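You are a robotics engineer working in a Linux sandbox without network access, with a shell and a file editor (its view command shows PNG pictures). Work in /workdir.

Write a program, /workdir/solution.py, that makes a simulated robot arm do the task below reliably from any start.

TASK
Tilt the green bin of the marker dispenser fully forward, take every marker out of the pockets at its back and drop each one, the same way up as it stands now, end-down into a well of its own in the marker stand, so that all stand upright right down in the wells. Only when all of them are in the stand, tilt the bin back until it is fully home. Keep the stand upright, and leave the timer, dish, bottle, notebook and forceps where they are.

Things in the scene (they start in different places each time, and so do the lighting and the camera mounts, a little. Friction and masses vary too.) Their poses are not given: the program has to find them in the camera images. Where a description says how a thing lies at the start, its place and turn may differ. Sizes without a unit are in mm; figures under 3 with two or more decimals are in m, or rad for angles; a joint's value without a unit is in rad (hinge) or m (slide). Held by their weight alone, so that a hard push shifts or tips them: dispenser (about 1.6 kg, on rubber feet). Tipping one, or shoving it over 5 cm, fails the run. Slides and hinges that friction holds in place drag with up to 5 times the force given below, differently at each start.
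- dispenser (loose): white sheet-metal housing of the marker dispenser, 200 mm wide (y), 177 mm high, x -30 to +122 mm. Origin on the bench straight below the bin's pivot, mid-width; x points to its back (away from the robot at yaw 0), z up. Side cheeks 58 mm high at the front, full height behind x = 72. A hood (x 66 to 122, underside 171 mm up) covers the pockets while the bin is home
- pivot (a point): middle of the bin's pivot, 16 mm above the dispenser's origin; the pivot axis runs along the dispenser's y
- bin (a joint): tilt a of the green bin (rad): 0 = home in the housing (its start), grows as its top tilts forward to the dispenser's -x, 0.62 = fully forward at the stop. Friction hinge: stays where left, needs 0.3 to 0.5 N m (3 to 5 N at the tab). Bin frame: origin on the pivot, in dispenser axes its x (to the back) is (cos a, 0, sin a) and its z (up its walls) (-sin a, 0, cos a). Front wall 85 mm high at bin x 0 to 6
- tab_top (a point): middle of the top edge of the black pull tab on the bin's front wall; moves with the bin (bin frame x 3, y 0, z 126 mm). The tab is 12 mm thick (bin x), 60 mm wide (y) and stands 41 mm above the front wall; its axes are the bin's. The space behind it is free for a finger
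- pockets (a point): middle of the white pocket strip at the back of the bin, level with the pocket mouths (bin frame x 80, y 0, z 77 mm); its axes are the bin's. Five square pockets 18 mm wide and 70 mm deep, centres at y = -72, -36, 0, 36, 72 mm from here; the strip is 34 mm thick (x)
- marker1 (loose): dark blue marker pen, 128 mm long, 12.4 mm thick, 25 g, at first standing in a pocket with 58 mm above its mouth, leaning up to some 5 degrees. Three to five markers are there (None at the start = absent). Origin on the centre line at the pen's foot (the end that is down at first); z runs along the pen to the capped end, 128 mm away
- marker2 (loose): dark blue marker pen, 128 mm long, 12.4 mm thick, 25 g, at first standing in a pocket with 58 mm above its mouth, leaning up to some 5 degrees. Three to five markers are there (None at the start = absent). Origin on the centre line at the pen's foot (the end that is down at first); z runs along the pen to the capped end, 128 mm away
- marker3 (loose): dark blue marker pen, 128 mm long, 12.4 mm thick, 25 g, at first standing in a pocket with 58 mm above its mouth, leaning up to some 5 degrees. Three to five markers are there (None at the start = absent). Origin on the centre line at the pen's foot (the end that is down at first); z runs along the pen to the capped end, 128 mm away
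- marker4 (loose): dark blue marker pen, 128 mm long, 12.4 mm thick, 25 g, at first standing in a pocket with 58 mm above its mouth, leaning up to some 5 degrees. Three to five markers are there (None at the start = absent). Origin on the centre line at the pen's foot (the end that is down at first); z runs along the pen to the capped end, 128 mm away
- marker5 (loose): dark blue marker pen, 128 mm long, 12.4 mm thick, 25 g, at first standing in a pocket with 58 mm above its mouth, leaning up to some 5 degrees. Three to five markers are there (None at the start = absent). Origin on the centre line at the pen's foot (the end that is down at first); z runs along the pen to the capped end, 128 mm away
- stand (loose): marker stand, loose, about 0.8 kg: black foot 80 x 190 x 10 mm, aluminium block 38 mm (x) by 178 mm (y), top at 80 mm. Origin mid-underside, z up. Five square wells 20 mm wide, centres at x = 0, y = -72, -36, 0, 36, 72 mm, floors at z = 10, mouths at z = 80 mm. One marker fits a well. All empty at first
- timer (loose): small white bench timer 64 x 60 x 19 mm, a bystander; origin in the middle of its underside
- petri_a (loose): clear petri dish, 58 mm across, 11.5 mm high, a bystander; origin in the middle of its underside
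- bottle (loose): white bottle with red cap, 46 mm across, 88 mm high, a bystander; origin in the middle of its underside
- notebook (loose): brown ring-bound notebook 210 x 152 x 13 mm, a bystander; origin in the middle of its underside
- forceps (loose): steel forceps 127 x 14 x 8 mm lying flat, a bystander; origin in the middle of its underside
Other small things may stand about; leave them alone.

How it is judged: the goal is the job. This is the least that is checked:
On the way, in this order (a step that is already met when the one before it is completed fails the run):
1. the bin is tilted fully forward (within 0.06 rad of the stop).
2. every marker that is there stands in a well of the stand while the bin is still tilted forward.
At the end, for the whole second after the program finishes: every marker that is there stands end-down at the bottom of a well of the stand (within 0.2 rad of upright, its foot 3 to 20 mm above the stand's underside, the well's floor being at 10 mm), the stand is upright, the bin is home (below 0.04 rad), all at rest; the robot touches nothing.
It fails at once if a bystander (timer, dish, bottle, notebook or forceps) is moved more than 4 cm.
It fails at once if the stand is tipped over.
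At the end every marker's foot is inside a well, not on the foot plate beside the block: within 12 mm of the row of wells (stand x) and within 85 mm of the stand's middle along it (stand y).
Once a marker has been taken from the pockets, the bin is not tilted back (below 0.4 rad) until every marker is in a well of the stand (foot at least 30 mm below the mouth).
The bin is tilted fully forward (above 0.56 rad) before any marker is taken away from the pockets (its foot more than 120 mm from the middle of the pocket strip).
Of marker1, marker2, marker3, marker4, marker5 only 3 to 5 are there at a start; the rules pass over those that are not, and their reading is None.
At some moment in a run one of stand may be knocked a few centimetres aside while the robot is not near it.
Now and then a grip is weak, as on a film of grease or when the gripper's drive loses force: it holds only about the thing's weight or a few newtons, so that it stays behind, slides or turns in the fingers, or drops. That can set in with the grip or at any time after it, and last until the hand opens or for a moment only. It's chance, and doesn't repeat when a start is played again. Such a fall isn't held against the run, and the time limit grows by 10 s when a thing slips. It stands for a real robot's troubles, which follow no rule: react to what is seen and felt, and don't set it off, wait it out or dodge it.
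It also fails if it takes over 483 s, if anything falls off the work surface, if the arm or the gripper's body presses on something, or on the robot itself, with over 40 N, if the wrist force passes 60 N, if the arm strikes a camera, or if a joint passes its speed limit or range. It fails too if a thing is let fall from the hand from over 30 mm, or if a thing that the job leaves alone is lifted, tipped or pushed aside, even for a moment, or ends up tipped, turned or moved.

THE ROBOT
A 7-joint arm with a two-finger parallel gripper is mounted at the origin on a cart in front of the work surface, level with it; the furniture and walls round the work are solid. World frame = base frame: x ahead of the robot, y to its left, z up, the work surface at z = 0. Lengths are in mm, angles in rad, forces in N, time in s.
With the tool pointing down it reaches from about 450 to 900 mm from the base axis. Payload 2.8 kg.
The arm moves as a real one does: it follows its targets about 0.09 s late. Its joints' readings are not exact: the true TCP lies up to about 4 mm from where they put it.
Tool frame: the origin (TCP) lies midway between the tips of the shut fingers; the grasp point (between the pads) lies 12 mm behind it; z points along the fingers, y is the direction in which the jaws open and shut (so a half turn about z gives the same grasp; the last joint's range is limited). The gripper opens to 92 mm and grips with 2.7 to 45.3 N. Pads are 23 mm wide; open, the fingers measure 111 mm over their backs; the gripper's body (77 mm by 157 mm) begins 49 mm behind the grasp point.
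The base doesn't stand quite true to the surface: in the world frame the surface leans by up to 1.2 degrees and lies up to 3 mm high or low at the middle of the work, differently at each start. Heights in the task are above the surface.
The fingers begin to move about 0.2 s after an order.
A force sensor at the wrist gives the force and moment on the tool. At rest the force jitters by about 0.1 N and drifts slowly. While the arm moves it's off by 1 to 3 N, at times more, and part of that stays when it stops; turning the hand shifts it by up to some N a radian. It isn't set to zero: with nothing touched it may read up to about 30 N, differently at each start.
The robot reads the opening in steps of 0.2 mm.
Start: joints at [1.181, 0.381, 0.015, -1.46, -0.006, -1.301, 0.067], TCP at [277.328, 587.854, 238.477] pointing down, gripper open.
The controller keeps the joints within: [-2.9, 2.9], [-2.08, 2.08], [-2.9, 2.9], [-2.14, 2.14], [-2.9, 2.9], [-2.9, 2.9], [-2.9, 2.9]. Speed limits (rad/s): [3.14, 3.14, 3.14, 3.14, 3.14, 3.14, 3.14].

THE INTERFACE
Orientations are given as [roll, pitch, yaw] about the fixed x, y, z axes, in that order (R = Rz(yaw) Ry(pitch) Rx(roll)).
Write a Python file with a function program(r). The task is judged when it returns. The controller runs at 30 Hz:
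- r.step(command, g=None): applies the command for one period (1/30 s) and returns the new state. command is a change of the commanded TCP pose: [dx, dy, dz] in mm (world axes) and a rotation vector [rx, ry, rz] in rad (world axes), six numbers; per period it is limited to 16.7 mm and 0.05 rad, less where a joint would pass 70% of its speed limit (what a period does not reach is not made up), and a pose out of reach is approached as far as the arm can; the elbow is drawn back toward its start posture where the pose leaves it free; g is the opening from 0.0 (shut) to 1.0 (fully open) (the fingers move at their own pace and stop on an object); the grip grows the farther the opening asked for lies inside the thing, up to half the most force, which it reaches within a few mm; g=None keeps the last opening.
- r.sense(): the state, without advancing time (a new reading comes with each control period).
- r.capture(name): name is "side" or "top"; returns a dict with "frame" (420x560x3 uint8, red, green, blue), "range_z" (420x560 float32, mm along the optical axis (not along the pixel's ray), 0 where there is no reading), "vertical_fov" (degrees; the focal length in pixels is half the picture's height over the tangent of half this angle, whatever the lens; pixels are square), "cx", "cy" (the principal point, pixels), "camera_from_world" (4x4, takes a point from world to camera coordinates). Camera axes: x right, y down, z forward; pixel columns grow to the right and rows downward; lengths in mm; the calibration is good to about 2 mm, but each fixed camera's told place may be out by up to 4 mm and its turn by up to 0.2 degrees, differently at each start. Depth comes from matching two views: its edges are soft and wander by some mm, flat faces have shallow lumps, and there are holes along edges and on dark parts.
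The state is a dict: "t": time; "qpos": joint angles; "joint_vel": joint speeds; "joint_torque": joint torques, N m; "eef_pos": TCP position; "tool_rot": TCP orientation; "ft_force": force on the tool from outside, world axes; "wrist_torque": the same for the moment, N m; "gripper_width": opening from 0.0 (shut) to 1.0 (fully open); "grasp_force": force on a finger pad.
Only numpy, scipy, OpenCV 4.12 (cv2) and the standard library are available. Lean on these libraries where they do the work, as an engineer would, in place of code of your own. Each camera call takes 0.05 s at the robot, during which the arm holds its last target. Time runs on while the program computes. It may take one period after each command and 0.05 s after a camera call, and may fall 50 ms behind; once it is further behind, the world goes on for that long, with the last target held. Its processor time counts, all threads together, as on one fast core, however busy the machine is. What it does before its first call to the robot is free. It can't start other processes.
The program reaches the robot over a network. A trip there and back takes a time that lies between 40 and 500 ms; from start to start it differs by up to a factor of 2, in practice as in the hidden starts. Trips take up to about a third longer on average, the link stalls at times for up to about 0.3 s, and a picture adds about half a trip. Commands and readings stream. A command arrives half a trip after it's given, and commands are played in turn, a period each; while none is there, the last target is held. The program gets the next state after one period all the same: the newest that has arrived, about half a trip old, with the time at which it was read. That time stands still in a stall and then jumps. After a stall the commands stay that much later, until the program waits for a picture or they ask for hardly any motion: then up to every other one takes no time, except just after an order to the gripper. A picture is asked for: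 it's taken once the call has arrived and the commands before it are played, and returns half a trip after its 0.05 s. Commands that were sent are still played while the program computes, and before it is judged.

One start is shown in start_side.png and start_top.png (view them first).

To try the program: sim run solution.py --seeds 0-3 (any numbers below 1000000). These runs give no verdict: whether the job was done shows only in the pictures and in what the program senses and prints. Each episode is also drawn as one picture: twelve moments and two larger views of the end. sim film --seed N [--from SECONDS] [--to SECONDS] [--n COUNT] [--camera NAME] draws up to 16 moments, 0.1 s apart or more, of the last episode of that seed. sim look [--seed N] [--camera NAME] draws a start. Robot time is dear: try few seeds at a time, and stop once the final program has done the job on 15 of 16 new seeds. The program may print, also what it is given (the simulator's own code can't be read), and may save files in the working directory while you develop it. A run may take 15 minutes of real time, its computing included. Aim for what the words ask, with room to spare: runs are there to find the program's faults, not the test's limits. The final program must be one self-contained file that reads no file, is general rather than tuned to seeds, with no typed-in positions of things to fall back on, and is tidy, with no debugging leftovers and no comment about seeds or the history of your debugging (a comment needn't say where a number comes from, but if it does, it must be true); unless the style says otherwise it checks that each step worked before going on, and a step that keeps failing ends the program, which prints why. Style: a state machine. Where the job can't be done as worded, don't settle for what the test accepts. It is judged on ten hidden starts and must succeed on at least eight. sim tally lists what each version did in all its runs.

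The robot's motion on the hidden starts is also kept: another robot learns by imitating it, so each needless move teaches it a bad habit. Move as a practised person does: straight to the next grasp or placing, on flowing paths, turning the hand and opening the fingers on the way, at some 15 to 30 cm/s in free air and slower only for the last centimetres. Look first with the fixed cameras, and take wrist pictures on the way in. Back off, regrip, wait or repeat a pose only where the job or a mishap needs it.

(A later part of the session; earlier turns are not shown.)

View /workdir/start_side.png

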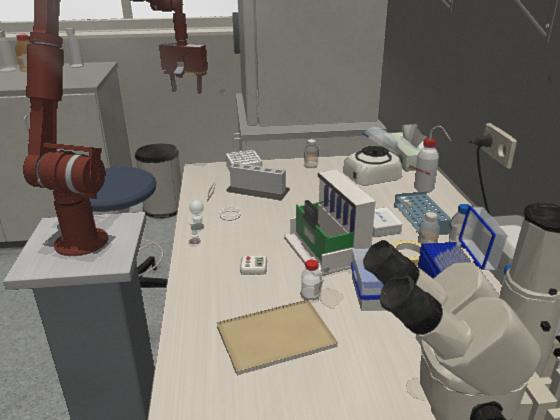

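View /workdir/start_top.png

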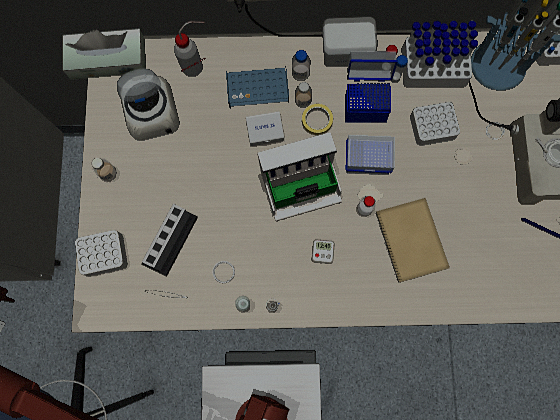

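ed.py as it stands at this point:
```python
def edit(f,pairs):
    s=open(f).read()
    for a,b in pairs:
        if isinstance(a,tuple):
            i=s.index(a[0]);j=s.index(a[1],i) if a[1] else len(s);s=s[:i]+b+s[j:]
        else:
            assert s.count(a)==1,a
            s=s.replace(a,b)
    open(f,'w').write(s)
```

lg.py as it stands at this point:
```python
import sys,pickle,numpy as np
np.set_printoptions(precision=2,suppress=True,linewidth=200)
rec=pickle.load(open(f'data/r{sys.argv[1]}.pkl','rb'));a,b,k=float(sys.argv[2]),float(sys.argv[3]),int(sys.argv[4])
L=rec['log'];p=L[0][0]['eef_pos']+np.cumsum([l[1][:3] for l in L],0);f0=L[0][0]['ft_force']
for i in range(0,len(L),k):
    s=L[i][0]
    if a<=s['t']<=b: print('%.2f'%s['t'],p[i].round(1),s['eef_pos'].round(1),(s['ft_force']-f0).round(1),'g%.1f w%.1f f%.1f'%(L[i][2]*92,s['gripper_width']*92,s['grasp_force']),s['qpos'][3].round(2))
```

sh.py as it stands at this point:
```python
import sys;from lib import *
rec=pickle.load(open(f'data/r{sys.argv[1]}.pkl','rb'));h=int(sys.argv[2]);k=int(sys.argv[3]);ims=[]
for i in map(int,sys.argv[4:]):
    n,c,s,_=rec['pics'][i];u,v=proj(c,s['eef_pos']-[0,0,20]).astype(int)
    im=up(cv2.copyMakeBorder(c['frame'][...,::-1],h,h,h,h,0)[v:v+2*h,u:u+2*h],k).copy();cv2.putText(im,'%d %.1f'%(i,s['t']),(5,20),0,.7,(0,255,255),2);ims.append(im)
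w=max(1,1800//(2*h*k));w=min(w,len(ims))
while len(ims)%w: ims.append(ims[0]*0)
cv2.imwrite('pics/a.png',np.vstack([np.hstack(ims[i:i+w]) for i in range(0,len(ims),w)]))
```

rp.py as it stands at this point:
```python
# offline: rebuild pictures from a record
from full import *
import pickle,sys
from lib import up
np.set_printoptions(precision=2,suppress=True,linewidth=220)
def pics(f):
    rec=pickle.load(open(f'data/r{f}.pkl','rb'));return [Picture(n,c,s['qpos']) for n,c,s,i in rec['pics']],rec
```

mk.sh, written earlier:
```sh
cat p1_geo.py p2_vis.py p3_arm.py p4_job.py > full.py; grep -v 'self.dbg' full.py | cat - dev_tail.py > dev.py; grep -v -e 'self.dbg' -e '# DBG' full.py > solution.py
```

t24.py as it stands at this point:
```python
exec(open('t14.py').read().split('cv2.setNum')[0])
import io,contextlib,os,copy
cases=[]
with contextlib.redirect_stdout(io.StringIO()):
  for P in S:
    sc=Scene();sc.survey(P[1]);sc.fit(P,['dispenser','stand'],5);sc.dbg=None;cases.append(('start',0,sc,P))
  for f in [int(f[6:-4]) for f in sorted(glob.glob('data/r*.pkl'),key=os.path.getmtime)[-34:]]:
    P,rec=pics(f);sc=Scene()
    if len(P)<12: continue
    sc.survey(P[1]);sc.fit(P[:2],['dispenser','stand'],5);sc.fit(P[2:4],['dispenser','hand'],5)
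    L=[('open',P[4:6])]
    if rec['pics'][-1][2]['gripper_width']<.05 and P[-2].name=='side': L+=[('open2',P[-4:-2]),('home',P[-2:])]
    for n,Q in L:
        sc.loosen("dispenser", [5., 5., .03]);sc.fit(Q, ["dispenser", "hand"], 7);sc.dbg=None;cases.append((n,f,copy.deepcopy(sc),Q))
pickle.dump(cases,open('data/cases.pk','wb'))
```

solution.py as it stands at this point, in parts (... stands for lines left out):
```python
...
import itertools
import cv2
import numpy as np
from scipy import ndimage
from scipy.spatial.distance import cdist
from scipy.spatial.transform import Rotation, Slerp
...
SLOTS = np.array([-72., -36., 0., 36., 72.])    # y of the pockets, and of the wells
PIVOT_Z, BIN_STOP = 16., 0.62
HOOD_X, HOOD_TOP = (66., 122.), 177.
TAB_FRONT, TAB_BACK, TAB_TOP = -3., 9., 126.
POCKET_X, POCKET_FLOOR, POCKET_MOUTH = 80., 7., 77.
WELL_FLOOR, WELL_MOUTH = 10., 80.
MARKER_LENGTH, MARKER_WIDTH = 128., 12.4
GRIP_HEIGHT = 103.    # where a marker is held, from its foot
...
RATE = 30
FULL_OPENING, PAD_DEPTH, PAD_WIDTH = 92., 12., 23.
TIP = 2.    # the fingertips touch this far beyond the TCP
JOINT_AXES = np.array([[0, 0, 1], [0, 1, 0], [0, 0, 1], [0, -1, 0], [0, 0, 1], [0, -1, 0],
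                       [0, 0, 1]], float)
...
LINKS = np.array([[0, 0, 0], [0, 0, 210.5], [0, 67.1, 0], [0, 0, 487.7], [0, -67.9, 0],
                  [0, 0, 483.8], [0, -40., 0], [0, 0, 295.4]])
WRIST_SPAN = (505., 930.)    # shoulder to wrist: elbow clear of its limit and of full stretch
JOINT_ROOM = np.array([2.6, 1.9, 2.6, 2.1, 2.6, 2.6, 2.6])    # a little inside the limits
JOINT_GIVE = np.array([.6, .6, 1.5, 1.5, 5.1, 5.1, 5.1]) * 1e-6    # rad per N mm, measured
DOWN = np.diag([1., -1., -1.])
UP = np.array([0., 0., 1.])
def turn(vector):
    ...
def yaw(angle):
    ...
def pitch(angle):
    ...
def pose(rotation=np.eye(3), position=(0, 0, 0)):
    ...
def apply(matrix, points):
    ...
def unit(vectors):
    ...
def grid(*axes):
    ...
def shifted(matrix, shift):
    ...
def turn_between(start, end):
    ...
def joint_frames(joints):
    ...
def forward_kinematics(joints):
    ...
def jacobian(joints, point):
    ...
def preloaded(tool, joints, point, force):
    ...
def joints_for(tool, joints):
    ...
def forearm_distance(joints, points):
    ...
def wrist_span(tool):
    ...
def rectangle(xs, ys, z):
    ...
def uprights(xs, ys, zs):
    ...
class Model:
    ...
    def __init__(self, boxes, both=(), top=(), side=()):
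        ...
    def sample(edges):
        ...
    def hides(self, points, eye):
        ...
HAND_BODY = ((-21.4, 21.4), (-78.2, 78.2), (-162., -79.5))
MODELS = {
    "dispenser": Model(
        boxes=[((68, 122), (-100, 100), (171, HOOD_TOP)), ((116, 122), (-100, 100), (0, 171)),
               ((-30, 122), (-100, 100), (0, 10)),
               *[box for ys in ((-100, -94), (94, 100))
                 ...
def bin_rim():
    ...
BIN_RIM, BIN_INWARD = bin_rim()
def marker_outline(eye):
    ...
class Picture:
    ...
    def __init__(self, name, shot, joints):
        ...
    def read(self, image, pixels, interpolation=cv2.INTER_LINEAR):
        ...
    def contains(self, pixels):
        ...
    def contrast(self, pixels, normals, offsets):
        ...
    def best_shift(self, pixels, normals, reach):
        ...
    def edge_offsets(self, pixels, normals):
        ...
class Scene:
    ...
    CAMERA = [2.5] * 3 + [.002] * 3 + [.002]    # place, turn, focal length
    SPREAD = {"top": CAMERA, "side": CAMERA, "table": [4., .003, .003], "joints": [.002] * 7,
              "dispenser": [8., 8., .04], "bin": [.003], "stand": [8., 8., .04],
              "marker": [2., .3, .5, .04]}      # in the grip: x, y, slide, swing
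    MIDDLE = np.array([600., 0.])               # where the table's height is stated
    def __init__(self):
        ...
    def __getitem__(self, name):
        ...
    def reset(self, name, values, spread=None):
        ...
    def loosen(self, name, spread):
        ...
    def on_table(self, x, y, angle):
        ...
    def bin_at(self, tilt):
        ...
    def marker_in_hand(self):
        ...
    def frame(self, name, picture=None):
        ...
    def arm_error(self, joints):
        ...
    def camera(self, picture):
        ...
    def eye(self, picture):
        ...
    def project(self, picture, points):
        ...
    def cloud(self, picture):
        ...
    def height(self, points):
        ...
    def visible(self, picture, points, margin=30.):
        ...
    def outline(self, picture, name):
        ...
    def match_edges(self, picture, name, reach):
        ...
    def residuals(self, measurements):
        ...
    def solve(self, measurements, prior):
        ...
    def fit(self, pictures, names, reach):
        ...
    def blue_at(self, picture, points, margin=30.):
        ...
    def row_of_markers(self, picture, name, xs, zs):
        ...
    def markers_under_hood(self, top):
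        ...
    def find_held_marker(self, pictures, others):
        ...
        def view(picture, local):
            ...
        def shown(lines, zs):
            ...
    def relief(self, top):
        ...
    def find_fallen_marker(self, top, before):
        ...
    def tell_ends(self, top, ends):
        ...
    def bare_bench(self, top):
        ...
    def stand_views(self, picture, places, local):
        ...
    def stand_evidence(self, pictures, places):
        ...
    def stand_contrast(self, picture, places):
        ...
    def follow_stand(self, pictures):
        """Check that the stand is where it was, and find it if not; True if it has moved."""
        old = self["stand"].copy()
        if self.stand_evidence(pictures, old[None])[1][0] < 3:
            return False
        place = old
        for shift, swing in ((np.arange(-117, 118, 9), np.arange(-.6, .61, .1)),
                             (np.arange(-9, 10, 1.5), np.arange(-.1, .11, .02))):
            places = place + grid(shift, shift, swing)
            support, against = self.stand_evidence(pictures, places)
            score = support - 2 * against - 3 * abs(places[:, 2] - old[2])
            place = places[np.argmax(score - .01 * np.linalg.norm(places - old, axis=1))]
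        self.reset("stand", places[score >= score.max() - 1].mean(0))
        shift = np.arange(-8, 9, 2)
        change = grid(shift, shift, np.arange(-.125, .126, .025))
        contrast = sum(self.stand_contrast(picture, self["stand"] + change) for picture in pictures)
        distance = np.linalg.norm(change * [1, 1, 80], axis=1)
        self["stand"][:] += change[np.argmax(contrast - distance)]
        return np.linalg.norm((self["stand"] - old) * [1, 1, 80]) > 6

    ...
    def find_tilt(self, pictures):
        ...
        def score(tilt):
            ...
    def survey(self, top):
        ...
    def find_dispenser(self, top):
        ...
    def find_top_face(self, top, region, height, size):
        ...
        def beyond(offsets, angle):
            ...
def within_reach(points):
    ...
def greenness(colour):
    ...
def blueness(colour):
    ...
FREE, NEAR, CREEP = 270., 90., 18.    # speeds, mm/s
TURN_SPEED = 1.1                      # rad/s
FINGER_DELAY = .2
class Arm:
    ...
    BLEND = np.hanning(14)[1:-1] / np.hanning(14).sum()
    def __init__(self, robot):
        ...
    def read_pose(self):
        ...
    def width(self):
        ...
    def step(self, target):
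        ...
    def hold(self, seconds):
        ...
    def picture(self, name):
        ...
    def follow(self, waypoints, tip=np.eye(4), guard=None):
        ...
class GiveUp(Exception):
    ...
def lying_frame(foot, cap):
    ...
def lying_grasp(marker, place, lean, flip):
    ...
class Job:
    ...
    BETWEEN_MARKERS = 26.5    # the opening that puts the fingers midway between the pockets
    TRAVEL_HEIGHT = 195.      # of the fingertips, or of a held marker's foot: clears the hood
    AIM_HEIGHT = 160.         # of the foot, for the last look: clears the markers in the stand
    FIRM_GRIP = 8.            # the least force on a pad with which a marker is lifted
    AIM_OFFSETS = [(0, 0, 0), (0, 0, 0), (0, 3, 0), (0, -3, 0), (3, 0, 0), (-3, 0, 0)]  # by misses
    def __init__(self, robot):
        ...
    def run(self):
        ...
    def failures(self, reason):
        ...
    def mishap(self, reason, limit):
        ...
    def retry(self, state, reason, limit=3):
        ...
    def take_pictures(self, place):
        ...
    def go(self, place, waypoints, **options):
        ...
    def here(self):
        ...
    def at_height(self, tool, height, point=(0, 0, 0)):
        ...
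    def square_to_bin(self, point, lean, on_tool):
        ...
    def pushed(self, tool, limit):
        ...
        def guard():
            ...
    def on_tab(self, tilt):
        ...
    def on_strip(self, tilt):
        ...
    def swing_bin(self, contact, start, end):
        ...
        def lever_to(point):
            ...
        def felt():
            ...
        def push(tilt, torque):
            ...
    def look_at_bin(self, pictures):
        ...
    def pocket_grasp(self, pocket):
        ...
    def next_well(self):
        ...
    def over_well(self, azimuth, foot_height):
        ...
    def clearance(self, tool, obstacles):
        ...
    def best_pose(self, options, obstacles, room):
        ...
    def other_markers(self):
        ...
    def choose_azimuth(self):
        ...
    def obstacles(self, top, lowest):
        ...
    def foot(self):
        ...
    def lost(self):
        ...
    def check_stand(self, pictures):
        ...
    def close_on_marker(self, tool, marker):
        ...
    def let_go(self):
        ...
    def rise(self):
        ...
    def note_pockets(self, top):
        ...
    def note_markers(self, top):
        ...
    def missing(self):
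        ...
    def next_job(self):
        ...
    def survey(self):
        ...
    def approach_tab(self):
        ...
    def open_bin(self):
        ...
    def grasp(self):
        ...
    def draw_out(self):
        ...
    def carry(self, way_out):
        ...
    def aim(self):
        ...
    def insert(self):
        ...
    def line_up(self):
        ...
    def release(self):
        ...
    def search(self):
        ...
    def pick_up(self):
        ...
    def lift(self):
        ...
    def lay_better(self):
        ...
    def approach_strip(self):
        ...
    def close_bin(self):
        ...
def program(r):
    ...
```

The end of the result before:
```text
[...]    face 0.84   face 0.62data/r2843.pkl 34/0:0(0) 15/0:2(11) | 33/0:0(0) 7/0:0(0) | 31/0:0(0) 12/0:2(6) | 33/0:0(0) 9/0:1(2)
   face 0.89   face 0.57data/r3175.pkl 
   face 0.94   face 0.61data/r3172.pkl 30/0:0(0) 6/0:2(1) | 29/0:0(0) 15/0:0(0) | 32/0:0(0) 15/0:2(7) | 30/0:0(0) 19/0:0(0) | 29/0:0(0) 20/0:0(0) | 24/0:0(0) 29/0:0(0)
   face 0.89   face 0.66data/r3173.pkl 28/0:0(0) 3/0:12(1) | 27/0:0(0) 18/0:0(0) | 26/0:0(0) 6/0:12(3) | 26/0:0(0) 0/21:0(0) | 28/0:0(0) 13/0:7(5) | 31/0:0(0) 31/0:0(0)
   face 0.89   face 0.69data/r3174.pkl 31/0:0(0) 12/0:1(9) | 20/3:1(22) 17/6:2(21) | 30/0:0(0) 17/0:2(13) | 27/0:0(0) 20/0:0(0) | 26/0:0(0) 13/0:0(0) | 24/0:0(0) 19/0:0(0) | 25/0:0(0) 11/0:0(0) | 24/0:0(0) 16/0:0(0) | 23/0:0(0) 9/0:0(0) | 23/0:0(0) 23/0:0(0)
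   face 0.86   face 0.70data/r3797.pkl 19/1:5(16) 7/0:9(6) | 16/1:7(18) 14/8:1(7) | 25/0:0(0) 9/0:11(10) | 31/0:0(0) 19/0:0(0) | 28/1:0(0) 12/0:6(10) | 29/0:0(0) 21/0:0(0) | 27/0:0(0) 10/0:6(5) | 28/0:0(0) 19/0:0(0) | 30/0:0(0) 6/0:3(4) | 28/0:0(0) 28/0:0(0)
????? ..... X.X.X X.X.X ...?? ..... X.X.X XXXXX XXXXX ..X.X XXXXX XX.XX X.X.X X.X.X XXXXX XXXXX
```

```bash
cd /workdir && python3 - <<'E'
from ed import edit
edit('p2_vis.py',[("""        return np.linalg.norm((self["stand"] - old) * [1, 1, 80]) > 6
""","""        if np.linalg.norm((self["stand"] - old) * [1, 1, 80]) > 6:
            return True
        self["stand"][:] = old
        return False
""")])
E
sh mk.sh; sim run solution.py --seeds 300-303; sim tally | tail -1
```

```text
seed 300: ran (29.56 s, 0.72 s of it while the program computed)
  peaks (forces smoothed over 0.04 s; joint_speed as a share of its limit): {'wrist_N': 39.3, 'joint_speed': 0.14}
  printed:
    At 15.0 s the fingers found no marker in the pocket.
    At 19.3 s the fingers found no marker in the pocket.
    At 23.6 s the fingers found no marker in the pocket.
    Stopped: again and again the fingers found no marker in the pocket.
seed 301: ran (67.56 s, 1.28 s of it while the program computed)
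  peaks (forces smoothed over 0.04 s; joint_speed as a share of its limit): {'wrist_N': 34.31, 'joint_speed': 0.34}
  printed:
    Done: every marker is in the stand and the bin is home.
seed 302: ran (77.63 s, 1.58 s of it while the program computed)
  peaks (forces smoothed over 0.04 s; joint_speed as a share of its limit): {'wrist_N': 38.44, 'joint_speed': 0.31}
  printed:
    Done: every marker is in the stand and the bin is home.
seed 303: ran (72.94 s, 1.93 s of it while the program computed)
  peaks (forces smoothed over 0.04 s; joint_speed as a share of its limit): {'wrist_N': 37.35, 'joint_speed': 0.4}
  printed:
    Done: every marker is in the stand and the bin is home.
seed 300 drawn, picture: /workdir/pics/film_78_300.png
seed 301 drawn, picture: /workdir/pics/film_78_301.png
seed 302 drawn, picture: /workdir/pics/film_78_302.png
seed 303 drawn, picture: /workdir/pics/film_78_303.png
4 run
version 21, solution.py as it stands: 4 runs, on seeds 300-303; peak wrist force 39 N, highest fall 2 mm, largest shift of a thing to be left alone 0 mm
```

```bash
cd /workdir && sim run dev.py --seeds 300 | grep -v drawn | cut -c1-200; f=$(ls -t data/r*.pkl | head -1 | tr -dc 0-9); python3 lg.py $f 12.5 16 3; python3 sh.py $f 50 5 5 6 4
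```

View /workdir/pics/film_78_300.png

```text
seed 300: ran (29.64 s, 0.77 s of it while the program computed)
  peaks (forces smoothed over 0.04 s; joint_speed as a share of its limit): {'wrist_N': 40.03, 'joint_speed': 0.14}
  printed:
    0.0 survey
       face 0.88   face 0.65   shade [63. 72. 67. 30. 29.]
    [0, 1, 2, 3, 4] [0, 1, 2, 3, 4]
    0.7 approach_tab
       drift [0. 0. 0.] err [0.4 0.3 0.8] D [567.45 177.8    5.7 ] S [530.8 -82.5   2.6] bin [0.] M [0. 0. 0. 0.] w26.5 f0.0
    4.5 open_bin
       hinge 1260
       drift [-0.2 -0.8 -0.4] err [ 0.1 -0.4  0.5] D [567.73 177.41   5.7 ] S [531.21 -82.92   2.61] bin [0.577] M [0. 0. 0. 0.] w26.5 f0.0
    12.3 grasp
       drift [-0.4 -0.2 -0.6] err [ 0.2 -0.4  0.5] D [567.72 177.41   5.7 ] S [531.17 -82.9    2.6 ] bin [0.577] M [0. 0. 0. 0.] w6.2 f0.0
    At 15.1 s the fingers found no marker in the pocket.
    15.1 search
       pockets [None, None, None, None, None]
       wells [False, False, False, False, False]
       fallen None
    16.7 grasp
       drift [-0.4 -0.3 -0.5] err [ 0.2 -0.4  0.5] D [567.71 177.39   5.7 ] S [531.19 -82.84   2.6 ] bin [0.577] M [0. 0. 0. 0.] w6.2 f0.0
    At 19.4 s the fingers found no marker in the pocket.
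    19.4 search
       pockets [None, None, None, None, None]
       wells [False, False, False, False, False]
       fallen None
    21.1 grasp
       drift [-0.4 -0.4 -0.5] err [ 0.2 -0.4  0.5] D [567.7  177.37   5.7 ] S [531.2  -82.79   2.6 ] bin [0.577] M [0. 0. 0. 0.] w6.2 f0.0
    At 23.8 s the fingers found no marker in the pocket.
    23.8 search
       pockets [None, None, None, None, None]
       wells [False, False, False, False, False]
       fallen None
    25.4 grasp
       drift [-0.4 -0.3 -0.5] err [ 0.2 -0.4  0.5] D [567.69 177.36   5.7 ] S [531.2  -82.78   2.6 ] bin [0.577] M [0. 0. 0. 0.] w6.2 f0.0
    Stopped: again and again the fingers found no marker in the pocket.
    saved data/r4168.pkl
1 run
12.57 [525.1 118.3 192. ] [525.1 116.8 195.8] [-0.5 -0.   0. ] g26.5 w26.5 f0.0 -1.79
12.65 [525.3 118.4 182.6] [525.1 116.9 195.7] [-0.5  0.2  0.4] g26.5 w26.5 f0.0 -1.79
12.78 [525.4 118.5 170.9] [525.  116.8 195.7] [-0.6  0.   0.4] g26.5 w26.5 f0.0 -1.79
12.88 [525.5 118.6 161.7] [524.8 116.4 194.9] [-0.8  0.   0.3] g26.5 w26.5 f0.0 -1.79
12.97 [525.5 118.6 154.5] [525.1 116.5 191.5] [-0.6  0.   0.5] g26.5 w26.5 f0.0 -1.79
13.07 [525.5 118.6 147.5] [525.4 116.8 181.3] [-0.8 -0.3  0.1] g26.5 w26.5 f0.0 -1.81
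13.18 [525.5 118.6 140.8] [525.3 117.1 168.6] [-0.3 -0.4 -0.5] g26.5 w26.5 f0.0 -1.82
13.28 [525.5 118.6 135.9] [525.2 117.4 160.3] [-0.4  0.1 -0. ] g26.5 w26.5 f0.0 -1.83
13.38 [525.5 118.6 134. ] [525.4 117.5 153. ] [-0.8  0.2  0.4] g26.5 w26.5 f0.0 -1.84
13.46 [525.5 118.6 133.8] [525.4 117.6 147.1] [-0.2  0.4 -0.1] g26.5 w26.5 f0.0 -1.84
13.57 [525.5 118.6 133.8] [525.3 117.6 139.6] [-0.4  0.7 -0. ] g6.2 w26.5 f0.0 -1.85
13.68 [525.5 118.6 133.8] [525.2 117.6 135.2] [-0.4  0.4 -0.2] g6.2 w26.5 f0.0 -1.85
13.78 [525.5 118.6 133.8] [525.3 117.6 133.9] [-0.2  0.2  0.1] g6.2 w26.5 f0.0 -1.85
14.37 [525.5 118.6 133.8] [525.3 117.8 133.7] [-0.3  0.1 -0. ] g6.2 w6.2 f0.0 -1.85
14.47 [525.5 118.6 133.8] [525.3 117.8 133.7] [-0.5  0.4  0.2] g6.2 w6.2 f0.0 -1.85
14.57 [525.5 118.6 133.8] [525.3 117.8 133.7] [-0.4  0.2  0.2] g6.2 w6.2 f0.0 -1.85
14.67 [525.5 118.6 133.8] [525.3 117.7 133.6] [-0.3  0.4  0.2] g6.2 w6.2 f0.0 -1.85
14.77 [525.5 118.6 133.8] [525.3 117.8 133.6] [-0.3  0.3  0.1] g6.2 w6.2 f0.0 -1.85
14.87 [525.5 118.6 133.8] [525.4 117.7 133.7] [-0.4  0.1  0.1] g26.5 w6.2 f0.0 -1.85
14.97 [525.5 118.6 133.8] [525.3 117.7 133.5] [-0.5  0.1  0. ] g26.5 w6.2 f0.0 -1.86
15.06 [525.5 118.6 133.8] [525.3 117.7 133.5] [-0.7  0.3 -0.1] g26.5 w6.2 f0.0 -1.86
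15.17 [525.5 118.6 134.8] [525.3 117.6 133.4] [-0.2  0.2 -0.1] g26.5 w6.2 f0.0 -1.86
15.27 [525.5 118.6 141.9] [525.3 117.7 133.4] [-0.4  0.5 -0.1] g26.5 w6.2 f0.0 -1.86
15.37 [525.5 118.6 157.4] [525.3 117.6 133.4] [-0.3  0.4  0. ] g26.5 w20.7 f0.0 -1.86
15.47 [525.5 118.6 176.2] [525.3 117.7 133.4] [-0.3  0.2 -0.1] g26.5 w25.9 f0.0 -1.86
15.57 [525.5 118.6 189.7] [523.8 117.2 135.1] [-0.4 -0.3 -0.6] g26.5 w26.3 f0.0 -1.86
15.66 [525.5 118.6 194.9] [521.9 116.4 143.4] [-0.6  0.5 -1.3] g26.5 w26.5 f0.0 -1.85
15.76 [525.5 118.6 195.4] [523.4 116.8 160.5] [-0.   0.5 -0.1] g26.5 w26.5 f0.0 -1.83
15.86 [525.5 118.6 195.4] [525.  117.1 178.7] [-1.2  0.6  1.1] g26.5 w26.5 f0.0 -1.81
15.97 [525.5 118.6 195.4] [525.2 117.5 191.3] [-0.1  0.3  1.3] g26.5 w26.5 f0.0 -1.79
```

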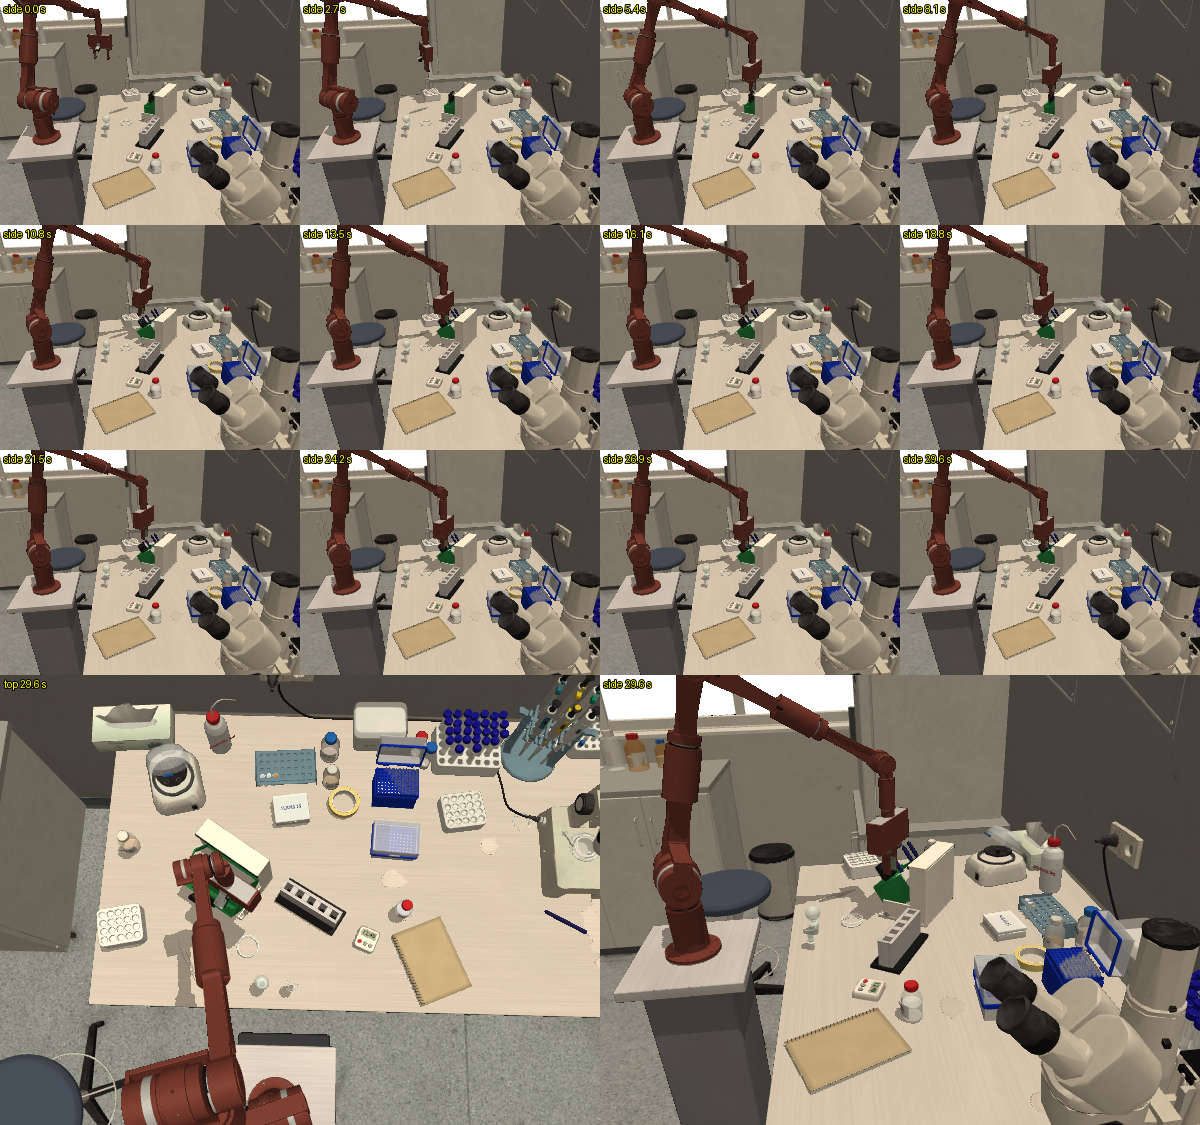

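```bash
cd /workdir && cat > t29.py <<'E'
from rp import *
P,rec=pics(4168);sc=Scene();sc.survey(P[1]);sc.fit(P[:2],['dispenser','stand'],5);sc.markers_under_hood(P[1])
def crop(p,pts):
    u,v=sc.project(p,apply(sc.frame('bin'),[50,0,80]))[0].astype(int);im=up(np.uint8(255*(p.colour[v-45:v+45,u-50:u+50,::-1]/255)**.7),8).copy()
    W=apply(sc.frame('bin'),pts)
    for q,s in zip(sc.project(p,W)[0],sc.visible(p,W,np.inf)): cv2.circle(im,tuple(int(x) for x in (q+.5-[u-50,v-45])*8),1,(0,255,255) if s else (0,0,255),-1)
    return im
a=crop(P[1],grid([75],SLOTS,np.arange(80,125,3)));b=crop(P[0],BIN_RIM)
sc.fit(P[2:4],['dispenser','hand'],5);sc.loosen("dispenser", [5., 5., .03]);sc.fit(P[4:6], ["dispenser", "hand"], 7);sc.find_tilt(P[4:6]);print(sc['bin'][0]*100)
cv2.imwrite('pics/a.png',np.vstack([np.hstack([a,b]),np.hstack([crop(P[5],BIN_RIM),crop(P[4],BIN_RIM)])]))
E
python3 t29.py; python3 lg.py 4168 8.5 11.2 4
```

View /workdir/pics/a.png

```text
   face 0.88   face 0.65   shade [63. 72. 67. 30. 29.]
57.68307186208992
8.59 [532.6 194.2 126.6] [563.5 177.8 141.5] [ 8.1 -3.2 25.9] g26.5 w26.5 f13.2 -1.69
8.72 [527.1 197.6 125.1] [558.6 181.  141.2] [ 7.9 -2.7 26.2] g26.5 w26.5 f13.1 -1.7
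8.85 [521.9 200.9 123. ] [552.8 184.9 140.4] [ 6.3 -1.6 26.2] g26.5 w26.5 f13.3 -1.7
8.99 [517.2 203.9 120.7] [546.4 189.1 139.1] [ 4.5 -1.3 27.7] g26.5 w26.5 f13.8 -1.71
9.12 [513.1 206.5 118.1] [540.1 193.3 137.3] [ 2.3 -0.7 29. ] g26.5 w26.5 f14.4 -1.72
9.26 [509.6 208.8 115.7] [533.3 197.7 134.9] [ 1.   0.2 29.5] g26.5 w26.5 f14.3 -1.73
9.39 [506.9 210.5 113.6] [524.5 203.7 130.8] [-1.8 -0.6 26.4] g26.5 w26.5 f13.0 -1.74
9.53 [505.2 211.8 112.2] [516.8 208.8 126.5] [-2.8  1.2 24.4] g26.5 w26.5 f12.0 -1.75
9.64 [504.2 212.4 111.5] [513.  211.3 123.9] [-3.9  1.9 24.7] g26.5 w26.5 f11.9 -1.76
9.79 [504.  212.5 111.4] [510.7 213.  122.1] [-2.7 -1.1 27.2] g26.5 w26.5 f13.4 -1.76
9.91 [504.8 212.5 112.4] [510.7 212.9 122.1] [-2.5 -0.9 28.9] g26.5 w26.5 f14.2 -1.76
10.04 [508.1 212.8 116.7] [510.6 213.  122. ] [-1.9 -0.7 29.5] g26.5 w26.5 f14.4 -1.76
10.19 [511.1 214.  121.8] [510.6 212.9 122. ] [-1.8 -0.7 29.3] g26.5 w26.5 f14.4 -1.76
10.32 [511.1 214.  124.3] [510.6 212.9 122.2] [-1.  -0.6 23.8] g26.5 w26.5 f11.7 -1.76
10.46 [511.1 214.  139.5] [510.7 212.9 122.6] [-0.9 -0.4 16.1] g26.5 w26.5 f8.0 -1.76
10.59 [511.2 214.  165. ] [510.7 212.8 123. ] [-0.2 -0.   9.6] g26.5 w26.5 f4.7 -1.76
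10.72 [512.1 208.  187.2] [509.7 212.4 124.6] [-0.6 -0.2 -0.4] g26.5 w26.5 f0.0 -1.76
10.86 [515.7 183.4 195.4] [509.2 212.3 142. ] [-0.3 -0.3 -0.1] g26.5 w26.5 f0.0 -1.75
10.99 [520.6 148.9 195.7] [510.1 212.2 168.1] [-0.6  0.3  0.4] g26.5 w26.5 f0.0 -1.72
11.12 [524.2 124.3 195.6] [510.8 207.2 187. ] [-0.6  1.6  0.2] g26.5 w26.5 f0.0 -1.71
```

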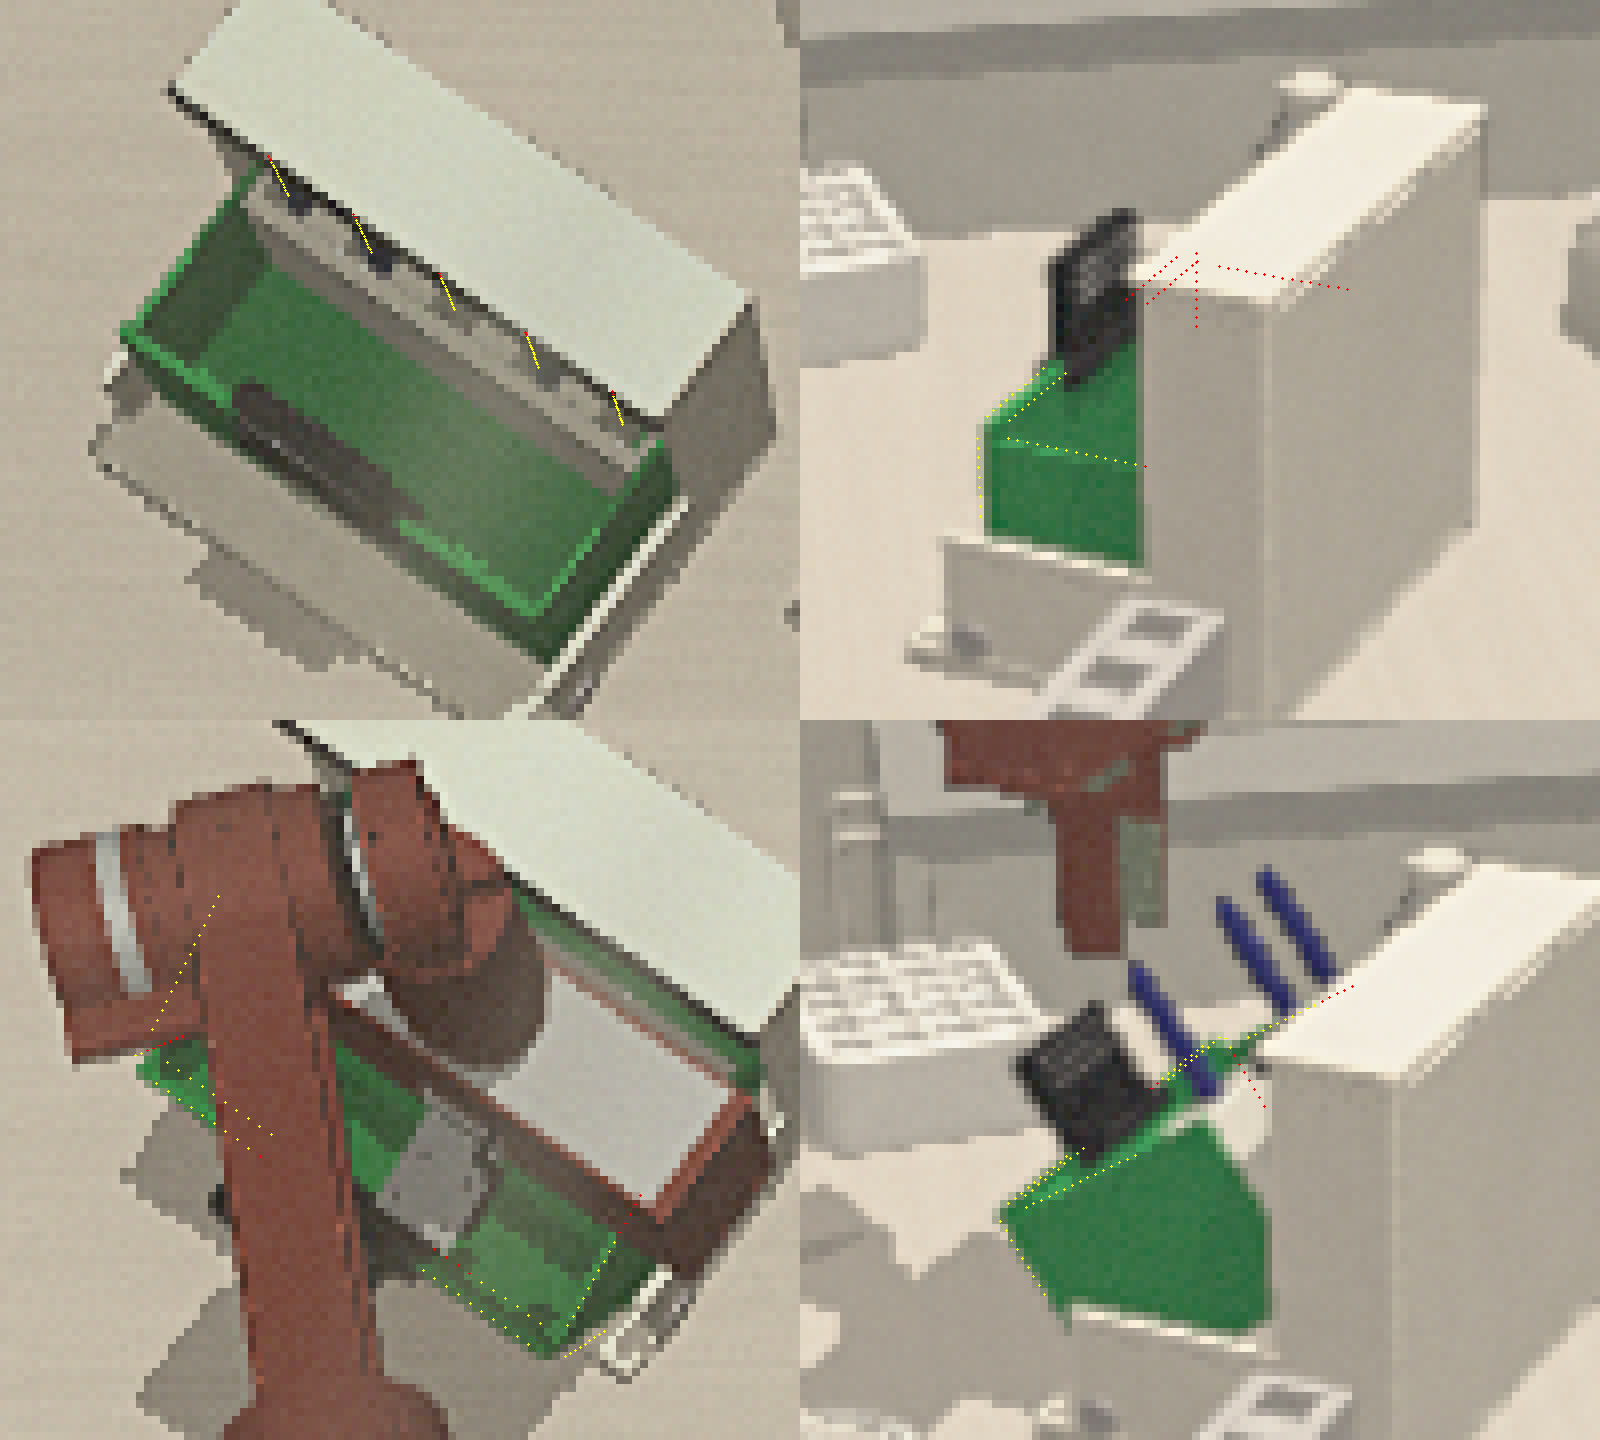

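```bash
cd /workdir && sed -i 's/if len(P)<12: continue/if len(P)<10: continue/; s/\[-34:\]/[-35:]/' t24.py && python3 t24.py && cat > t30.py <<'E'
from rp import *
cases=pickle.load(open('data/cases.pk','rb'))
def G(c): return np.clip(greenness(c)/(.3*c[...,1]+8),0,1)
E={'outer near':(grid([0],np.arange(-80,-34,5),[85]),[-1,0,0]),'outer far':(grid([0],np.arange(36,82,5),[85]),[-1,0,0]),
'inner top':(np.r_[grid([6],np.arange(-80,-34,5),[85])],[1,0,0]),
'up near':(grid([0],[-92.5],np.arange(55,84,4)),[-1,0,0]),'up far':(grid([0],[92.5],np.arange(55,84,4)),[-1,0,0]),
'wall near':(grid(np.arange(12,70,4),[-88],[80]),[0,0,1]),'wall far':(grid(np.arange(12,70,4),[92.5],[80]),[0,0,1])}
for kinds,t in((('start','home'),0),(('open','open2'),.62)):
    for n,(p,o) in E.items():
        r=[]
        for k,f,sc,P in cases:
            if k not in kinds: continue
            sc['bin'][0]=t;F=sc.frame('bin');pic=P[0];s=sc.visible(pic,apply(F,p),np.inf)
            if s.sum()<5: continue
            d=np.arange(-10,10.1,.25);g=G(pic.read(pic.colour,sc.project(pic,apply(F,p[s]+d[:,None,None]*np.array(o)))[0])).mean(1)
            st=np.maximum(g[:-4]-g[4:],0);v=apply(np.linalg.inv(F),sc.eye(pic))-p.mean(0)
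            if g[20]-g[-13]>.6: r.append(((st*d[2:-2]).sum()/st.sum(),(v@o)/-v[1]))
        r=np.array(r)
        if len(r)>3:
            c=np.polyfit(r[:,1],r[:,0],1);print(t,n,len(r),'slope %.1f icpt %.1f res %.1f'%(*c,np.std(r[:,0]-np.polyval(c,r[:,1]))),'range',r[:,1].min().round(2),r[:,1].max().round(2),'mean %.1f'%r[:,0].mean())
E
python3 t30.py
```

```text
0 outer near 40 slope 5.6 icpt 1.9 res 1.1 range -0.63 0.17 mean 1.3
0 outer far 7 slope 6.7 icpt 2.8 res 1.0 range -0.37 0.22 mean 2.1
0 inner top 7 slope -0.7 icpt 1.2 res 0.7 range -0.74 0.27 mean 1.5
0 up near 32 slope 11.4 icpt 0.9 res 1.0 range -0.42 0.07 mean -0.8
0 up far 18 slope -4.6 icpt -0.6 res 0.6 range 0.12 0.65 mean -2.0
0 wall near 18 slope 1.8 icpt 0.8 res 0.6 range 0.46 0.67 mean 1.8
0 wall far 54 slope 6.4 icpt -4.8 res 0.8 range 0.4 0.57 mean -1.8
0.62 outer near 43 slope -0.6 icpt -0.4 res 0.7 range -0.65 0.01 mean -0.2
0.62 outer far 13 slope -3.3 icpt -1.5 res 1.1 range -0.59 -0.33 mean 0.0
0.62 up near 40 slope 6.9 icpt -0.2 res 0.4 range -0.67 0.02 mean -2.5
0.62 wall far 28 slope -4.7 icpt 0.2 res 0.8 range 0.19 0.71 mean -1.8
```

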